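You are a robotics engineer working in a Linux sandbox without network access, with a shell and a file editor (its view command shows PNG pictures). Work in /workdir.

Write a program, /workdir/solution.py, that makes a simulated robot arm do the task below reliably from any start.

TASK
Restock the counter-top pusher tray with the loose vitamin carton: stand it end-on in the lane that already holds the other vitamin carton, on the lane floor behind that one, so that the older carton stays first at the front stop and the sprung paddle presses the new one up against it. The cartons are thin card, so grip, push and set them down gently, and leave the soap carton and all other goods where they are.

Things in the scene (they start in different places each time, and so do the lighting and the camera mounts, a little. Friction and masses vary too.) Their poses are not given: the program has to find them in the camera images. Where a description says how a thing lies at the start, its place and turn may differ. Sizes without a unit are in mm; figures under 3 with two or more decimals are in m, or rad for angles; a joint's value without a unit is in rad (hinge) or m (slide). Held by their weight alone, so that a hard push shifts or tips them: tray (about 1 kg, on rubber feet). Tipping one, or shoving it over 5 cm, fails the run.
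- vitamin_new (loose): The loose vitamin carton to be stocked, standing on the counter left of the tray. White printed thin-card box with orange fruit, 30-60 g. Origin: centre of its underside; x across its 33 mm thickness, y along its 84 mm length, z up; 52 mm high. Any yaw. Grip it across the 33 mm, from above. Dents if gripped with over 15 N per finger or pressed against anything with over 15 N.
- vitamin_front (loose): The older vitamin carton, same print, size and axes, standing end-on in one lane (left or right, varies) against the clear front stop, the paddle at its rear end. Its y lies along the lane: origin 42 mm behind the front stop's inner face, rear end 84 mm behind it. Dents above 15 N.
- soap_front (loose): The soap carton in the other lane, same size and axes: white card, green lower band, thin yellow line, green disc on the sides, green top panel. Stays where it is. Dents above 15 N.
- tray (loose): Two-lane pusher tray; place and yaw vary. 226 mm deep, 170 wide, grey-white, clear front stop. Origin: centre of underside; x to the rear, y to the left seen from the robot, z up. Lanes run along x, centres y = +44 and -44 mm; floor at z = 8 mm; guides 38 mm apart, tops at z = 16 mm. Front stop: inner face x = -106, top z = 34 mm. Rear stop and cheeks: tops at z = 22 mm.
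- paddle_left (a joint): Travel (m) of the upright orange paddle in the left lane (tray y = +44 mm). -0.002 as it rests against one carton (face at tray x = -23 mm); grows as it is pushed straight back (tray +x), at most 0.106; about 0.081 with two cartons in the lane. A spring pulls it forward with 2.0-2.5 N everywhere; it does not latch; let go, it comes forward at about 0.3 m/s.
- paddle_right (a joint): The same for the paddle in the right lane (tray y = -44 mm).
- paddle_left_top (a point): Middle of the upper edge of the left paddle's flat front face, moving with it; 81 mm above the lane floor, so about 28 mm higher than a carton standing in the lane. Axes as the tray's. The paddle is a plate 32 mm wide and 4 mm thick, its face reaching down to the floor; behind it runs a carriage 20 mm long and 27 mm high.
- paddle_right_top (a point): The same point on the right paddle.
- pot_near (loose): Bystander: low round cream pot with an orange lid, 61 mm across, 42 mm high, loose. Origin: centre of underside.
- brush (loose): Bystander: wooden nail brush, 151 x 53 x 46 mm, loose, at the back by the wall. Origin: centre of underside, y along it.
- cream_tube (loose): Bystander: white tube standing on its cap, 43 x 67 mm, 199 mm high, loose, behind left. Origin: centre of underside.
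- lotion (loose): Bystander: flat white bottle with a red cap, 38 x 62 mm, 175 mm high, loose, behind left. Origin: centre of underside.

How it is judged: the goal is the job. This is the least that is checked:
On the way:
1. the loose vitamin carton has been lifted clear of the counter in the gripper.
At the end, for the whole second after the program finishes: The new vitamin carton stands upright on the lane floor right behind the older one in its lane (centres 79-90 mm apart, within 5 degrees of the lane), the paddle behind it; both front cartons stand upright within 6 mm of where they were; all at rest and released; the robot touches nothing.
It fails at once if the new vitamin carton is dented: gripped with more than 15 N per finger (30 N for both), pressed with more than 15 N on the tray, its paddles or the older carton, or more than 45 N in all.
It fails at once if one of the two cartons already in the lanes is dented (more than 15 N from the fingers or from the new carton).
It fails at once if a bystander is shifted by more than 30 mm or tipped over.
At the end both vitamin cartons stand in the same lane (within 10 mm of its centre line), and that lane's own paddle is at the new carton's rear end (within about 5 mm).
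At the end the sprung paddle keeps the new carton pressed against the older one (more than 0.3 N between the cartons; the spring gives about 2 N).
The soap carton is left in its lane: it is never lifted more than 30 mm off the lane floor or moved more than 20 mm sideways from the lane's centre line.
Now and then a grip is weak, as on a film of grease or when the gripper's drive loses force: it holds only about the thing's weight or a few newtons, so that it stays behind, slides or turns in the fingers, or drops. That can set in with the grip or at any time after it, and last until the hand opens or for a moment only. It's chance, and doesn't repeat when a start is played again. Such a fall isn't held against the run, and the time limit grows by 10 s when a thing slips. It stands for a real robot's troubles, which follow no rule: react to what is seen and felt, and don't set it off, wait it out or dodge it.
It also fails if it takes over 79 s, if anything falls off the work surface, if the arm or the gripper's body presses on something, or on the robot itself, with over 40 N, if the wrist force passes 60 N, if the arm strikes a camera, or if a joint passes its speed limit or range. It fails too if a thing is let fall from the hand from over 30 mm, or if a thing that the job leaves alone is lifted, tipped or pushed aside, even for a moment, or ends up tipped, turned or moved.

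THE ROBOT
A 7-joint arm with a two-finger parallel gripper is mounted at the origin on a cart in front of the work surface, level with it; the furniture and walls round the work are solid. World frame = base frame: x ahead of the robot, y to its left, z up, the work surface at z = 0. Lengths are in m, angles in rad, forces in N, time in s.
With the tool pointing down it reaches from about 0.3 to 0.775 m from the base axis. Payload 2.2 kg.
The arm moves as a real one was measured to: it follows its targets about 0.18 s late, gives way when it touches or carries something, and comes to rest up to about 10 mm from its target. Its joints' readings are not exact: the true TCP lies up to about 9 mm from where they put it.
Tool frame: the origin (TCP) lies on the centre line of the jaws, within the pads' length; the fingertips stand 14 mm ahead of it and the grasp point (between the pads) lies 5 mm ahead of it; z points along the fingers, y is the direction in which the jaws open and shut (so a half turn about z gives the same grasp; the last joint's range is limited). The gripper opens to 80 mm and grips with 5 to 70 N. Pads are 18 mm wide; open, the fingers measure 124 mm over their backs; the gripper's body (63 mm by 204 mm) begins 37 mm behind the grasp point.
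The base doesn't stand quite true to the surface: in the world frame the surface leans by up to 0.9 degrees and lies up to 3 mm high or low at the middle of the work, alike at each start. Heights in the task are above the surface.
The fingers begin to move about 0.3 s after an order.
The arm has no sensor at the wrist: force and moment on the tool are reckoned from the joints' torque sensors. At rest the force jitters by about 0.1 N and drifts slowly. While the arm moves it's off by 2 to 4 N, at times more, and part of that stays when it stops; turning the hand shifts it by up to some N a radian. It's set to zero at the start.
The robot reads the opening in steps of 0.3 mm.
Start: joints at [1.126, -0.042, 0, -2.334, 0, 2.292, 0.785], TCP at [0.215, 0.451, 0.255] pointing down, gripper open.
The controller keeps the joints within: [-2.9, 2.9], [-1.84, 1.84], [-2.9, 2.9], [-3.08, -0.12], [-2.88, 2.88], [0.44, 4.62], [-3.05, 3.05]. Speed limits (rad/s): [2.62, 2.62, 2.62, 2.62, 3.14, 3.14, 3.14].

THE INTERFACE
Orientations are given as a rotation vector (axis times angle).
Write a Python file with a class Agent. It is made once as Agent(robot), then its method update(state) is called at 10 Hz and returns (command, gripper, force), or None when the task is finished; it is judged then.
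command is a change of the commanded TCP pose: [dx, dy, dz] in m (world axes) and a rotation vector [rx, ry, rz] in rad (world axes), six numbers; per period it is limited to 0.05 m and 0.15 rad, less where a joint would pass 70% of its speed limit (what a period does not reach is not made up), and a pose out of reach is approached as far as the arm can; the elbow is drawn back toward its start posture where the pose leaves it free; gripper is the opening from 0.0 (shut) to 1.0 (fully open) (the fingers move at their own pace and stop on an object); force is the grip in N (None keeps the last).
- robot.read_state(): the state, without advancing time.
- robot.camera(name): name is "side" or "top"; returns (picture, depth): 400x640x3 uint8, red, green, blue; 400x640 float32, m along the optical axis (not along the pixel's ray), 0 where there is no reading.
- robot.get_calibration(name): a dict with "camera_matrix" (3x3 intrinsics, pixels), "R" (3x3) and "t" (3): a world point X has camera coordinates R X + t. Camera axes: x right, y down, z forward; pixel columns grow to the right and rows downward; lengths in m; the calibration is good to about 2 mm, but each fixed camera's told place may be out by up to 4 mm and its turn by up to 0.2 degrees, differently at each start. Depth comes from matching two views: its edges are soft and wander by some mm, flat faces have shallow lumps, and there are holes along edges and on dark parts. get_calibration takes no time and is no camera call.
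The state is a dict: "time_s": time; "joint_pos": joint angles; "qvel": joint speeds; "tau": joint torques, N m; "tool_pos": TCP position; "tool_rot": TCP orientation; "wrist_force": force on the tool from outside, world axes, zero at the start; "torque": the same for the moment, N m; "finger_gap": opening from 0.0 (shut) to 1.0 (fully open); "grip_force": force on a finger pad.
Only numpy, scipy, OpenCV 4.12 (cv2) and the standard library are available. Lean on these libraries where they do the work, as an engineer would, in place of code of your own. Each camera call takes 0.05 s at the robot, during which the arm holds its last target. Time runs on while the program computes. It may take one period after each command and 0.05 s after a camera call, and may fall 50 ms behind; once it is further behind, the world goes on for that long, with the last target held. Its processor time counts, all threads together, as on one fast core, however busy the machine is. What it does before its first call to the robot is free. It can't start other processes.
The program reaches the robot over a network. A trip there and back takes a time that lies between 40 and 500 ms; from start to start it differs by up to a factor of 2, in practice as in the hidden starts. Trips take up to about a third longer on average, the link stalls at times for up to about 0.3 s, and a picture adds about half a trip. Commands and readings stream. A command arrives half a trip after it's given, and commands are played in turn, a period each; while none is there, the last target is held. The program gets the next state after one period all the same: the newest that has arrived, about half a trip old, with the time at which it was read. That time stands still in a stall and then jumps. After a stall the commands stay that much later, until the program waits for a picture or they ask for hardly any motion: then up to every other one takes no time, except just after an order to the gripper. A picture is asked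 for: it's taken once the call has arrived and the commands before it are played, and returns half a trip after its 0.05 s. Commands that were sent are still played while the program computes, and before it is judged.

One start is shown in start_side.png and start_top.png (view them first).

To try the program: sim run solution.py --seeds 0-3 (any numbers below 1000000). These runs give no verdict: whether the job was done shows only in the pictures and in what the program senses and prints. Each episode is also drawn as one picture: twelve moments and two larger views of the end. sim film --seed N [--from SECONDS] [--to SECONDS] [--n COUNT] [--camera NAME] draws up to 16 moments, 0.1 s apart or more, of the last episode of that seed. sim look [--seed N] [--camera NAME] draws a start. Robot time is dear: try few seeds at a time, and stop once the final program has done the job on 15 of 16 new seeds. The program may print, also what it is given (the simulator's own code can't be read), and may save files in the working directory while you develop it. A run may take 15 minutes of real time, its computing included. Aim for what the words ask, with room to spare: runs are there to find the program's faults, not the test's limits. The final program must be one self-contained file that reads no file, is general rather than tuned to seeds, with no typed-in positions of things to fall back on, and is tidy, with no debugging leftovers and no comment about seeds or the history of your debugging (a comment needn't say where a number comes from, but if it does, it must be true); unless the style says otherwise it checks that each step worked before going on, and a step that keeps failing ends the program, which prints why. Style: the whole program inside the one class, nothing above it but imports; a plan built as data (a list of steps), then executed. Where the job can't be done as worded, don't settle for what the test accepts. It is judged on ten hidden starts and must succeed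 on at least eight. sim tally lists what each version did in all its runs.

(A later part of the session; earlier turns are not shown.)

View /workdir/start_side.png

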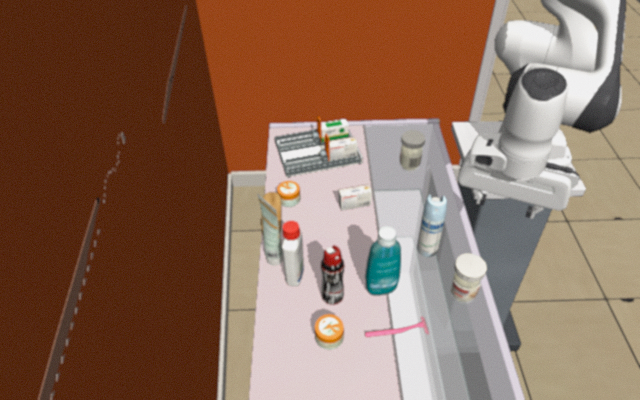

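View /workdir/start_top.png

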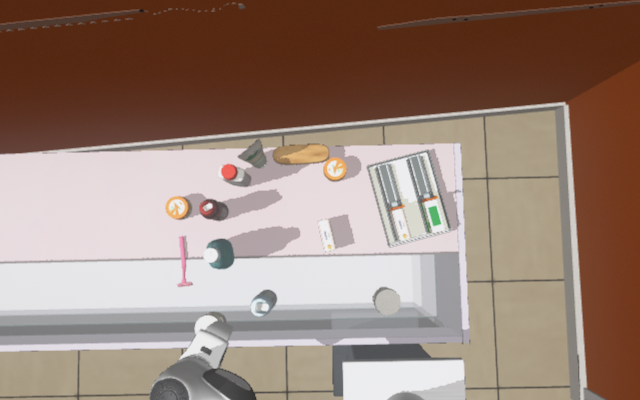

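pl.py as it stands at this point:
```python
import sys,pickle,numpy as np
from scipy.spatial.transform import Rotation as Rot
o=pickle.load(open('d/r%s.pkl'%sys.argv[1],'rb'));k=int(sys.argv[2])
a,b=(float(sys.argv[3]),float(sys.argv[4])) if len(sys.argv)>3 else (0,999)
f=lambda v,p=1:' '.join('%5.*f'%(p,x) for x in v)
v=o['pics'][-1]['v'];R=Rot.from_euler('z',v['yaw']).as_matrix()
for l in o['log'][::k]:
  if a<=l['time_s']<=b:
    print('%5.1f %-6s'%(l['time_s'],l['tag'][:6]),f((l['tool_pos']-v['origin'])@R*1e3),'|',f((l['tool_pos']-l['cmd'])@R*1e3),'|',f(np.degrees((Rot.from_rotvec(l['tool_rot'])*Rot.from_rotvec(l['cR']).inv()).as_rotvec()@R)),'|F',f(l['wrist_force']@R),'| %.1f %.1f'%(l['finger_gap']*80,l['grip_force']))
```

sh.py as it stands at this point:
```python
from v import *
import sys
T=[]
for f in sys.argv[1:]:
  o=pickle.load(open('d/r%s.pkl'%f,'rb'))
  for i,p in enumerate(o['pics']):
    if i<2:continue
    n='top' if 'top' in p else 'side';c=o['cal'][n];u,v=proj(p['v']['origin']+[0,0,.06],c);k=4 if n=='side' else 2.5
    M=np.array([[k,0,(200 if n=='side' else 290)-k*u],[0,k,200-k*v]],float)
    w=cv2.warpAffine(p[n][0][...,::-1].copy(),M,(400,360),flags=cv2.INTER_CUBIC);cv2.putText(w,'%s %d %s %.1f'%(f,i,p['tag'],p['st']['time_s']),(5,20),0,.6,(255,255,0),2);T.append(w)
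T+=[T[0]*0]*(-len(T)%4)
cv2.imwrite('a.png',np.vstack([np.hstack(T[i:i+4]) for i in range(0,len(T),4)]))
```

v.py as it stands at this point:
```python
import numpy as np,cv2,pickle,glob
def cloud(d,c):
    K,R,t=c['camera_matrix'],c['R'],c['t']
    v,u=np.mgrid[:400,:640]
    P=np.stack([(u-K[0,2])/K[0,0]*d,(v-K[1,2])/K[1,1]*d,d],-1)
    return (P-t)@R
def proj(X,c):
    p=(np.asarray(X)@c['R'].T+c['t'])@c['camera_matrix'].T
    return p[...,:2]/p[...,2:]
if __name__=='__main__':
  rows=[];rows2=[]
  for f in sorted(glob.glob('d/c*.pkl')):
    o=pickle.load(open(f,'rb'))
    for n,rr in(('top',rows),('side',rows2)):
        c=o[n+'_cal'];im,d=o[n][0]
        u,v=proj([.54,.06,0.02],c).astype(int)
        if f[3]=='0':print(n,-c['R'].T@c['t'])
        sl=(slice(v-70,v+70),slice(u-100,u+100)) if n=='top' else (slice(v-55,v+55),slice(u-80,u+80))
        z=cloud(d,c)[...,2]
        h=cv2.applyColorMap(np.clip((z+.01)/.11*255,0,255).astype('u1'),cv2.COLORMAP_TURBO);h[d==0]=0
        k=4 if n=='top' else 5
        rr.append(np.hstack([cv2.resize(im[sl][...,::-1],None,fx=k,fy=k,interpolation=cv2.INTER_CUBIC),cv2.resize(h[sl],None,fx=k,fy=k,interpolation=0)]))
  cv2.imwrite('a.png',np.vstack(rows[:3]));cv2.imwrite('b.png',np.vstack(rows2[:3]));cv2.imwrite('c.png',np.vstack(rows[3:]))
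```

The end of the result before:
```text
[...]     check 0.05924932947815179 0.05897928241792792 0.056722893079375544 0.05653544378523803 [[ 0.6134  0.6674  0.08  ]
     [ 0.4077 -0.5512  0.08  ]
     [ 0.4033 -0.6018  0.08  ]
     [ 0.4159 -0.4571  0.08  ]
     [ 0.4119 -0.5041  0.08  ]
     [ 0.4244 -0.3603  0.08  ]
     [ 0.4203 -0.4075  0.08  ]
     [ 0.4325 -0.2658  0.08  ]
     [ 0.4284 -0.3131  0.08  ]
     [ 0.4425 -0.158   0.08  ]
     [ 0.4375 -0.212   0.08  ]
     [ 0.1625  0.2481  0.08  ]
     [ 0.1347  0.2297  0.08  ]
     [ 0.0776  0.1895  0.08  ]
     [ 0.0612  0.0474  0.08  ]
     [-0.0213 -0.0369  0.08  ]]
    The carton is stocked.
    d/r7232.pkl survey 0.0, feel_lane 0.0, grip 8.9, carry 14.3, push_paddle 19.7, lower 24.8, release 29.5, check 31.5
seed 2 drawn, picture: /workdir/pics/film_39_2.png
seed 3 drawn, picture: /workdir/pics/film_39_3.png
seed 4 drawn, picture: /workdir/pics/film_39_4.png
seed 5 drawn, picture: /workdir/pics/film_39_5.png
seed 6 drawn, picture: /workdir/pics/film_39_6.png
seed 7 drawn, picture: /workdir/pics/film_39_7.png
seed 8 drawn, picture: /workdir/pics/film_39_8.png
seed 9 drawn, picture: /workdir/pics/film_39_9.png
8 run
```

```bash
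cd /workdir; sim film --seed 4 --from 8 --to 8.3 --n 2 --camera side; python3 pl.py 4624 3 4 9.5; python3 sh.py 9120 736 4464 2880 6224 2112 7232
```

View /workdir/pics/film_39_4.png

View /workdir/a.png

```text
picture: /workdir/pics/part_0_4.png
Traceback (most recent call last):
  File "/workdir/pl.py", line 6, in <module>
    v=o['pics'][-1]['v'];R=Rot.from_euler('z',v['yaw']).as_matrix()
                                              ~^^^^^^^
KeyError: 'yaw'
```

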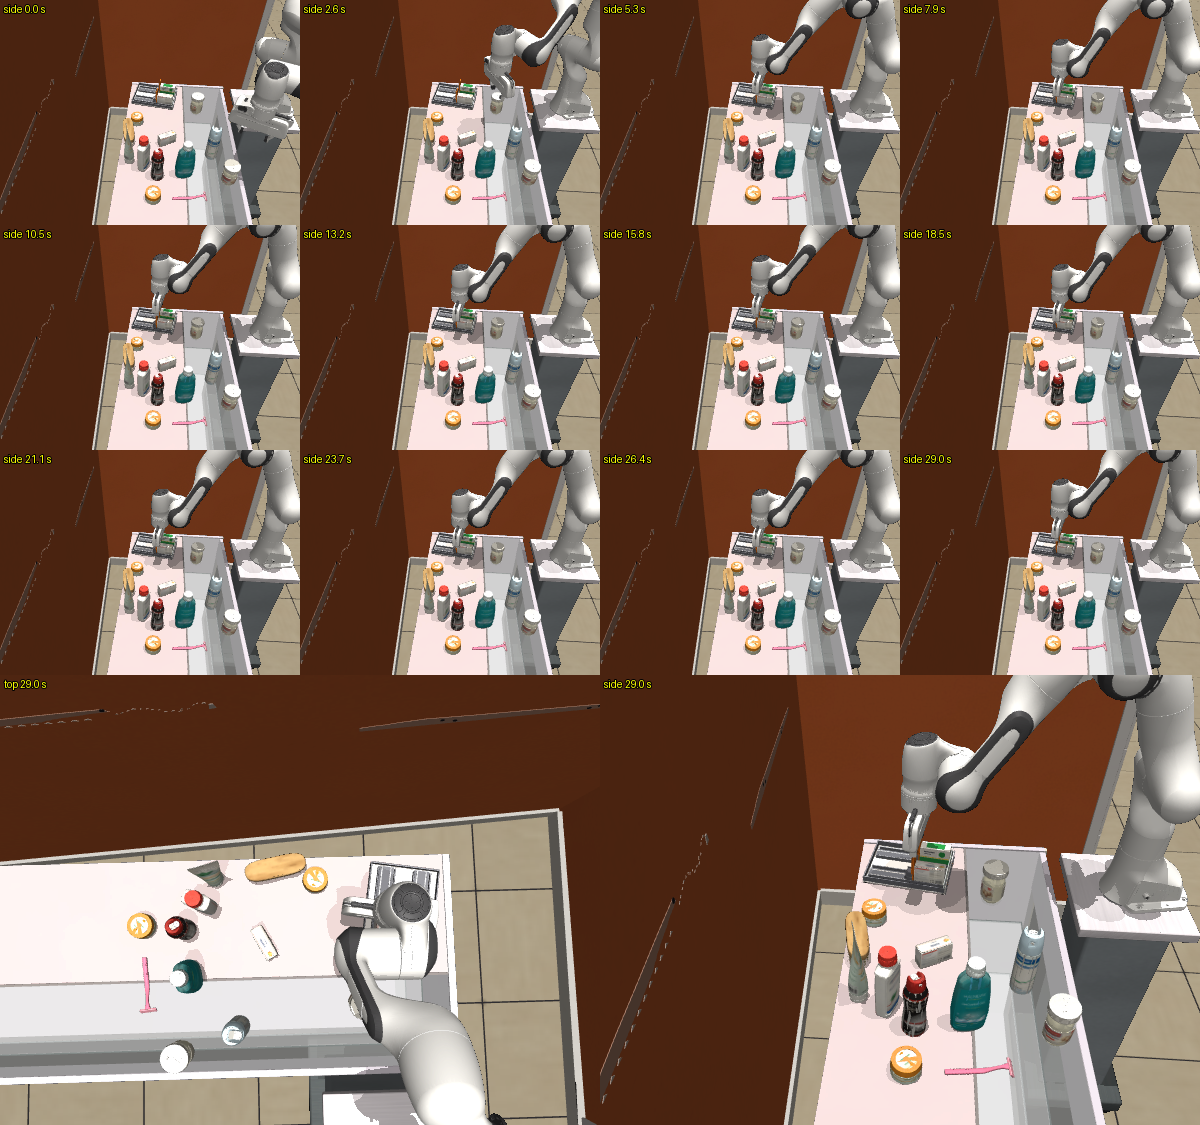

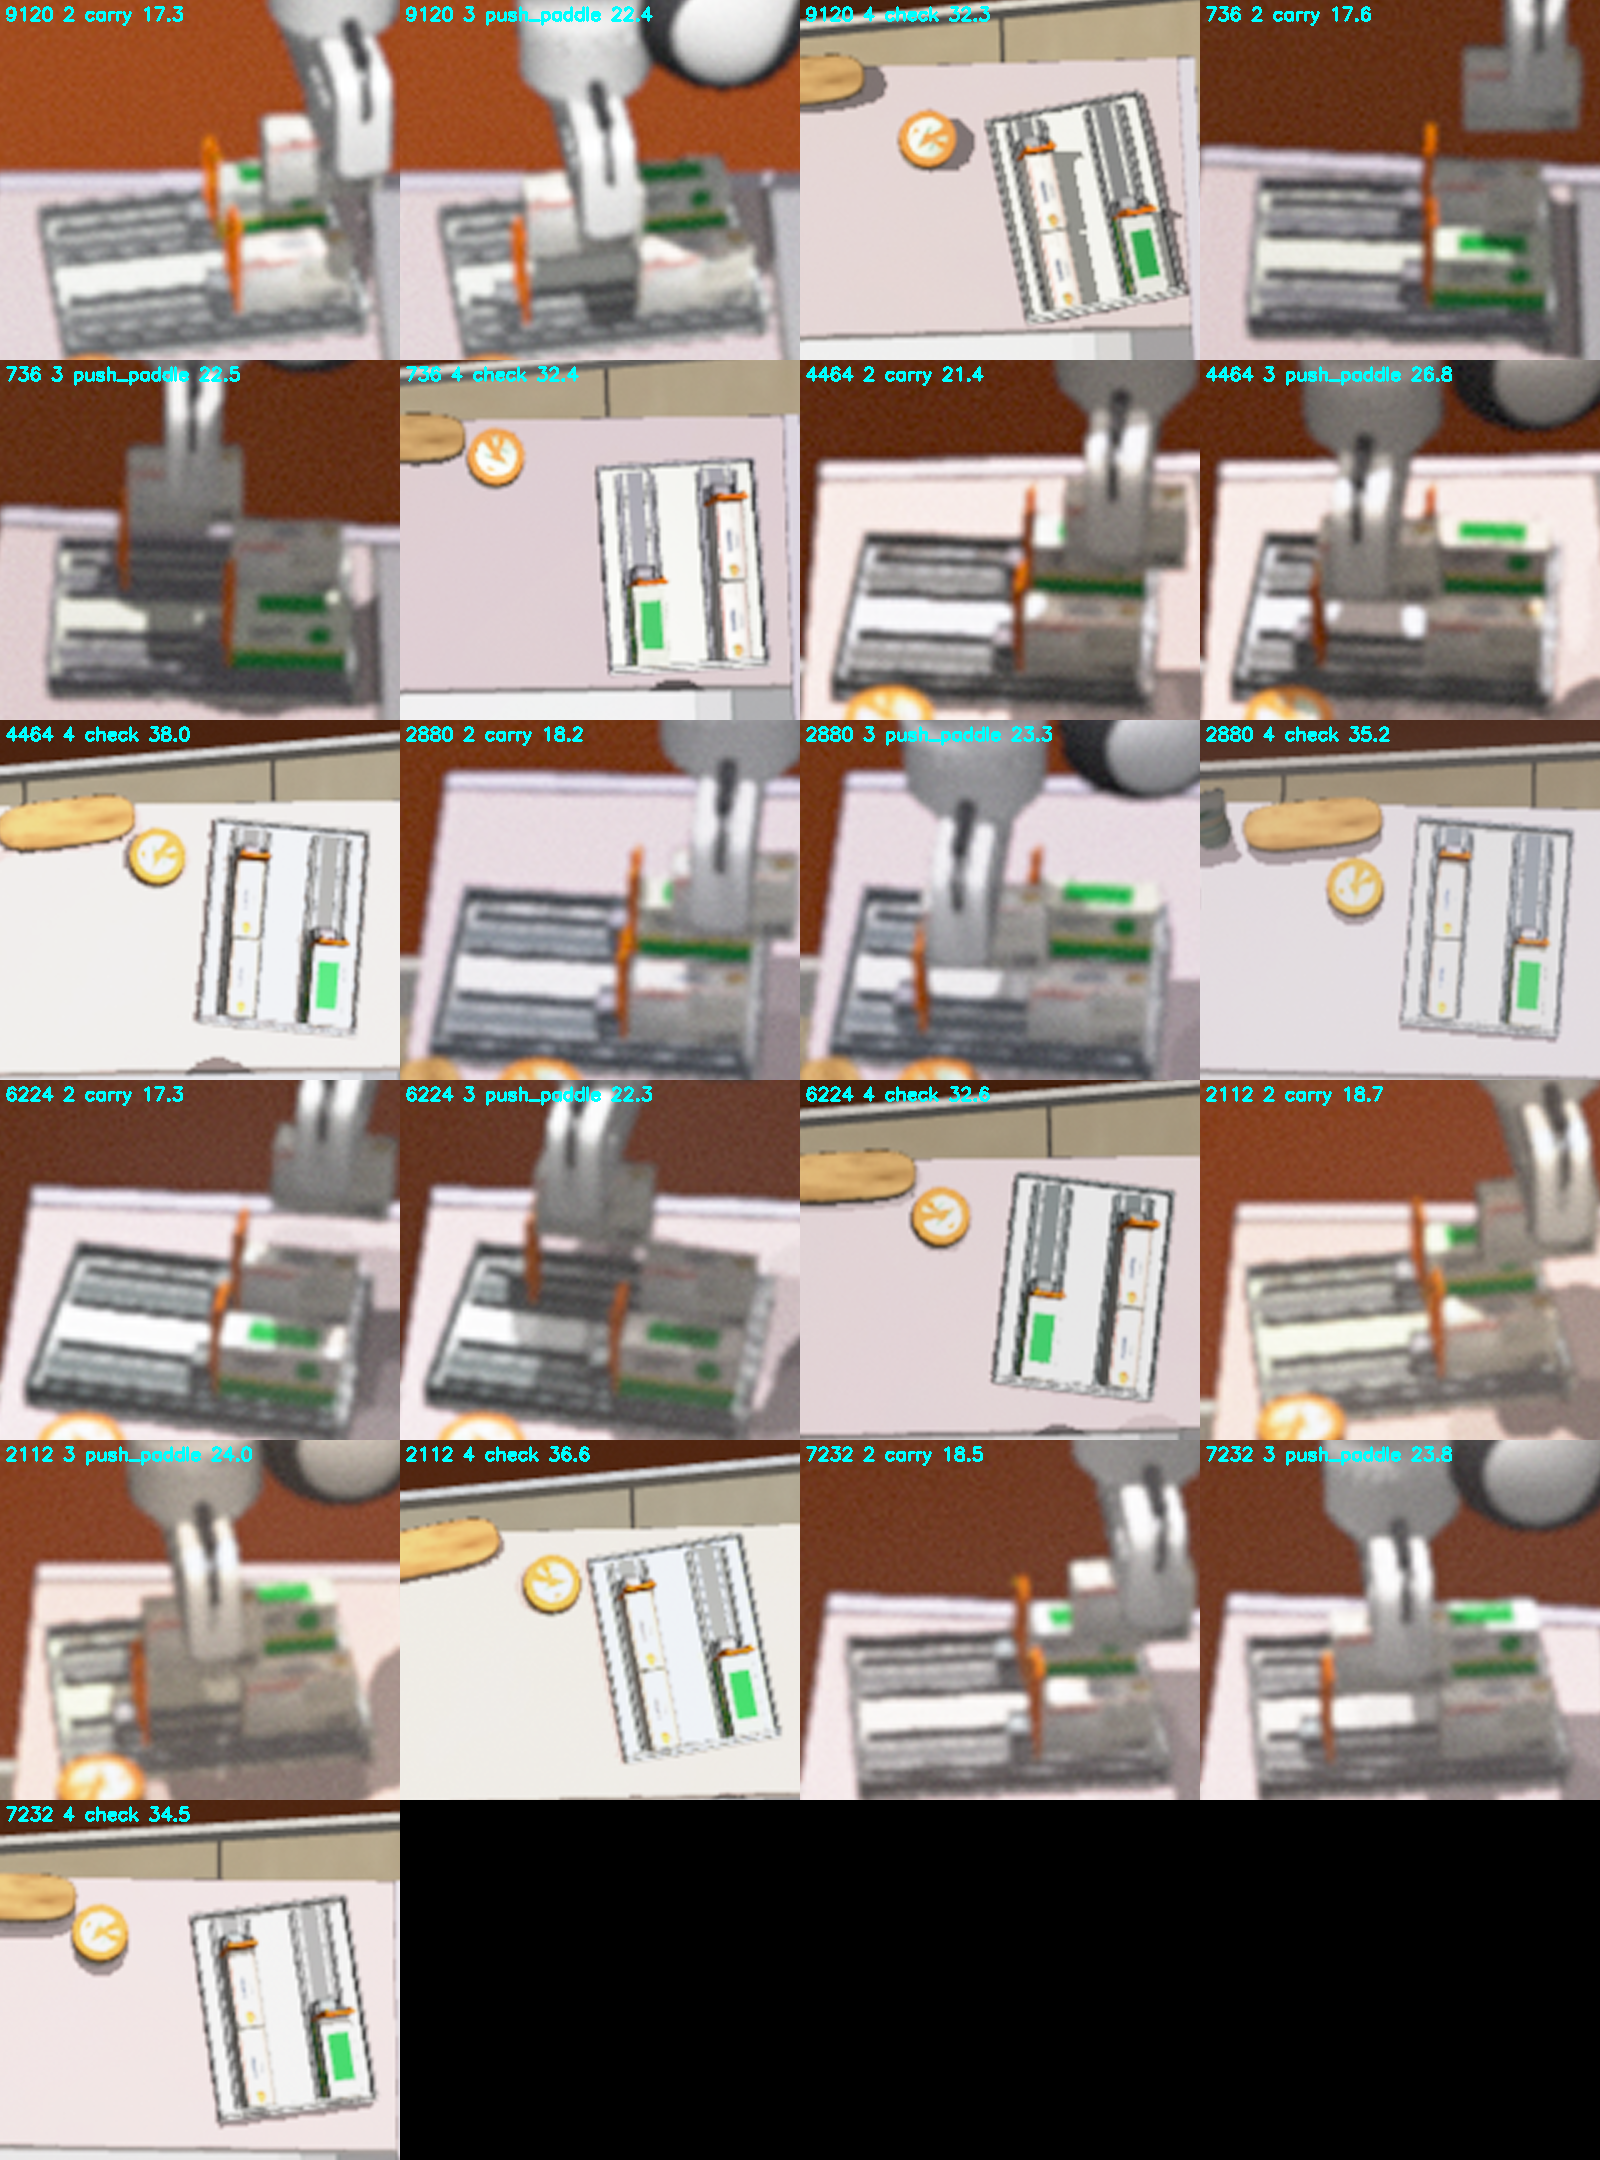

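```bash
cd /workdir; cat > st.py <<'E'
from v import *
import sys
from scipy.spatial.transform import Rotation as Rot
from scipy import ndimage as ni
T=[]
for f in sys.argv[1:]:
  o=pickle.load(open('d/r%s.pkl'%f,'rb'));c=o['cal']['side']
  for p in o['pics'][2:]:
    if 'side' not in p or p['tag'] not in('carry','push_paddle','push paddle'):continue
    v=p['v'];R=(Rot.from_rotvec(p['st']['tool_rot'])*Rot.from_euler('x',np.pi)).as_matrix()
    Z,X=np.meshgrid(np.arange(.17,0,-.0005),np.arange(.05,-.05,-.0005),indexing='ij')
    W=p['st']['tool_pos']+np.dstack([X,X*0+.1,Z])@R.T;uv=proj(W,c).astype('f4')
    im=cv2.remap(p['side'][0],uv[...,0],uv[...,1],2)[...,::-1].copy()
    g=np.log(im.mean(2)+10)[(Z[:,0]>.07)&(Z[:,0]<.115)].mean(0);r=np.minimum(np.roll(g,18),np.roll(g,-18))-ni.uniform_filter1d(g,7);r[:50]=r[150:]=0
    print(f,'%.1f %.2f'%(X[0,r.argmax()]*1e3,r.max()),'side %.1f ex %.1f'%(v['side_error']*1e3,(X[0,r.argmax()]-v['side_error'])*1e3))
    cv2.line(im,(100,0),(100,20),(255,0,255));cv2.line(im,(r.argmax(),300),(r.argmax(),340),(0,255,0))
    for z in(.05,.1,.15):cv2.line(im,(0,int((.17-z)/.0005)),(20,int((.17-z)/.0005)),(255,255,0))
    T.append(im)
T+=[T[0]*0]*(-len(T)%9)
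cv2.imwrite('a.png',np.vstack([np.hstack(T[i:i+9]) for i in range(0,len(T),9)]))
E
python3 st.py 784 7600 9120 736 4464 2880 6224 2112 7232
```

View /workdir/a.png

```text
784 -3.0 0.42 side -2.0 ex -1.0
784 -4.0 0.41 side -2.0 ex -2.0
7600 -1.0 0.36 side 3.0 ex -4.0
7600 -1.5 0.35 side 3.0 ex -4.5
9120 6.5 0.49 side 6.0 ex 0.5
9120 5.0 0.45 side 6.0 ex -1.0
736 -0.0 0.31 side 0.0 ex -0.0
736 -1.0 0.36 side 0.0 ex -1.0
4464 -0.5 0.53 side 4.0 ex -4.5
4464 -2.5 0.54 side 4.0 ex -6.5
2880 -1.5 0.52 side 1.0 ex -2.5
2880 -3.0 0.50 side 1.0 ex -4.0
6224 0.5 0.47 side 1.0 ex -0.5
6224 -1.5 0.50 side 1.0 ex -2.5
2112 -0.5 0.45 side 2.0 ex -2.5
2112 -2.5 0.46 side 2.0 ex -4.5
7232 2.5 0.52 side 1.0 ex 1.5
7232 1.0 0.54 side 1.0 ex -0.0
```

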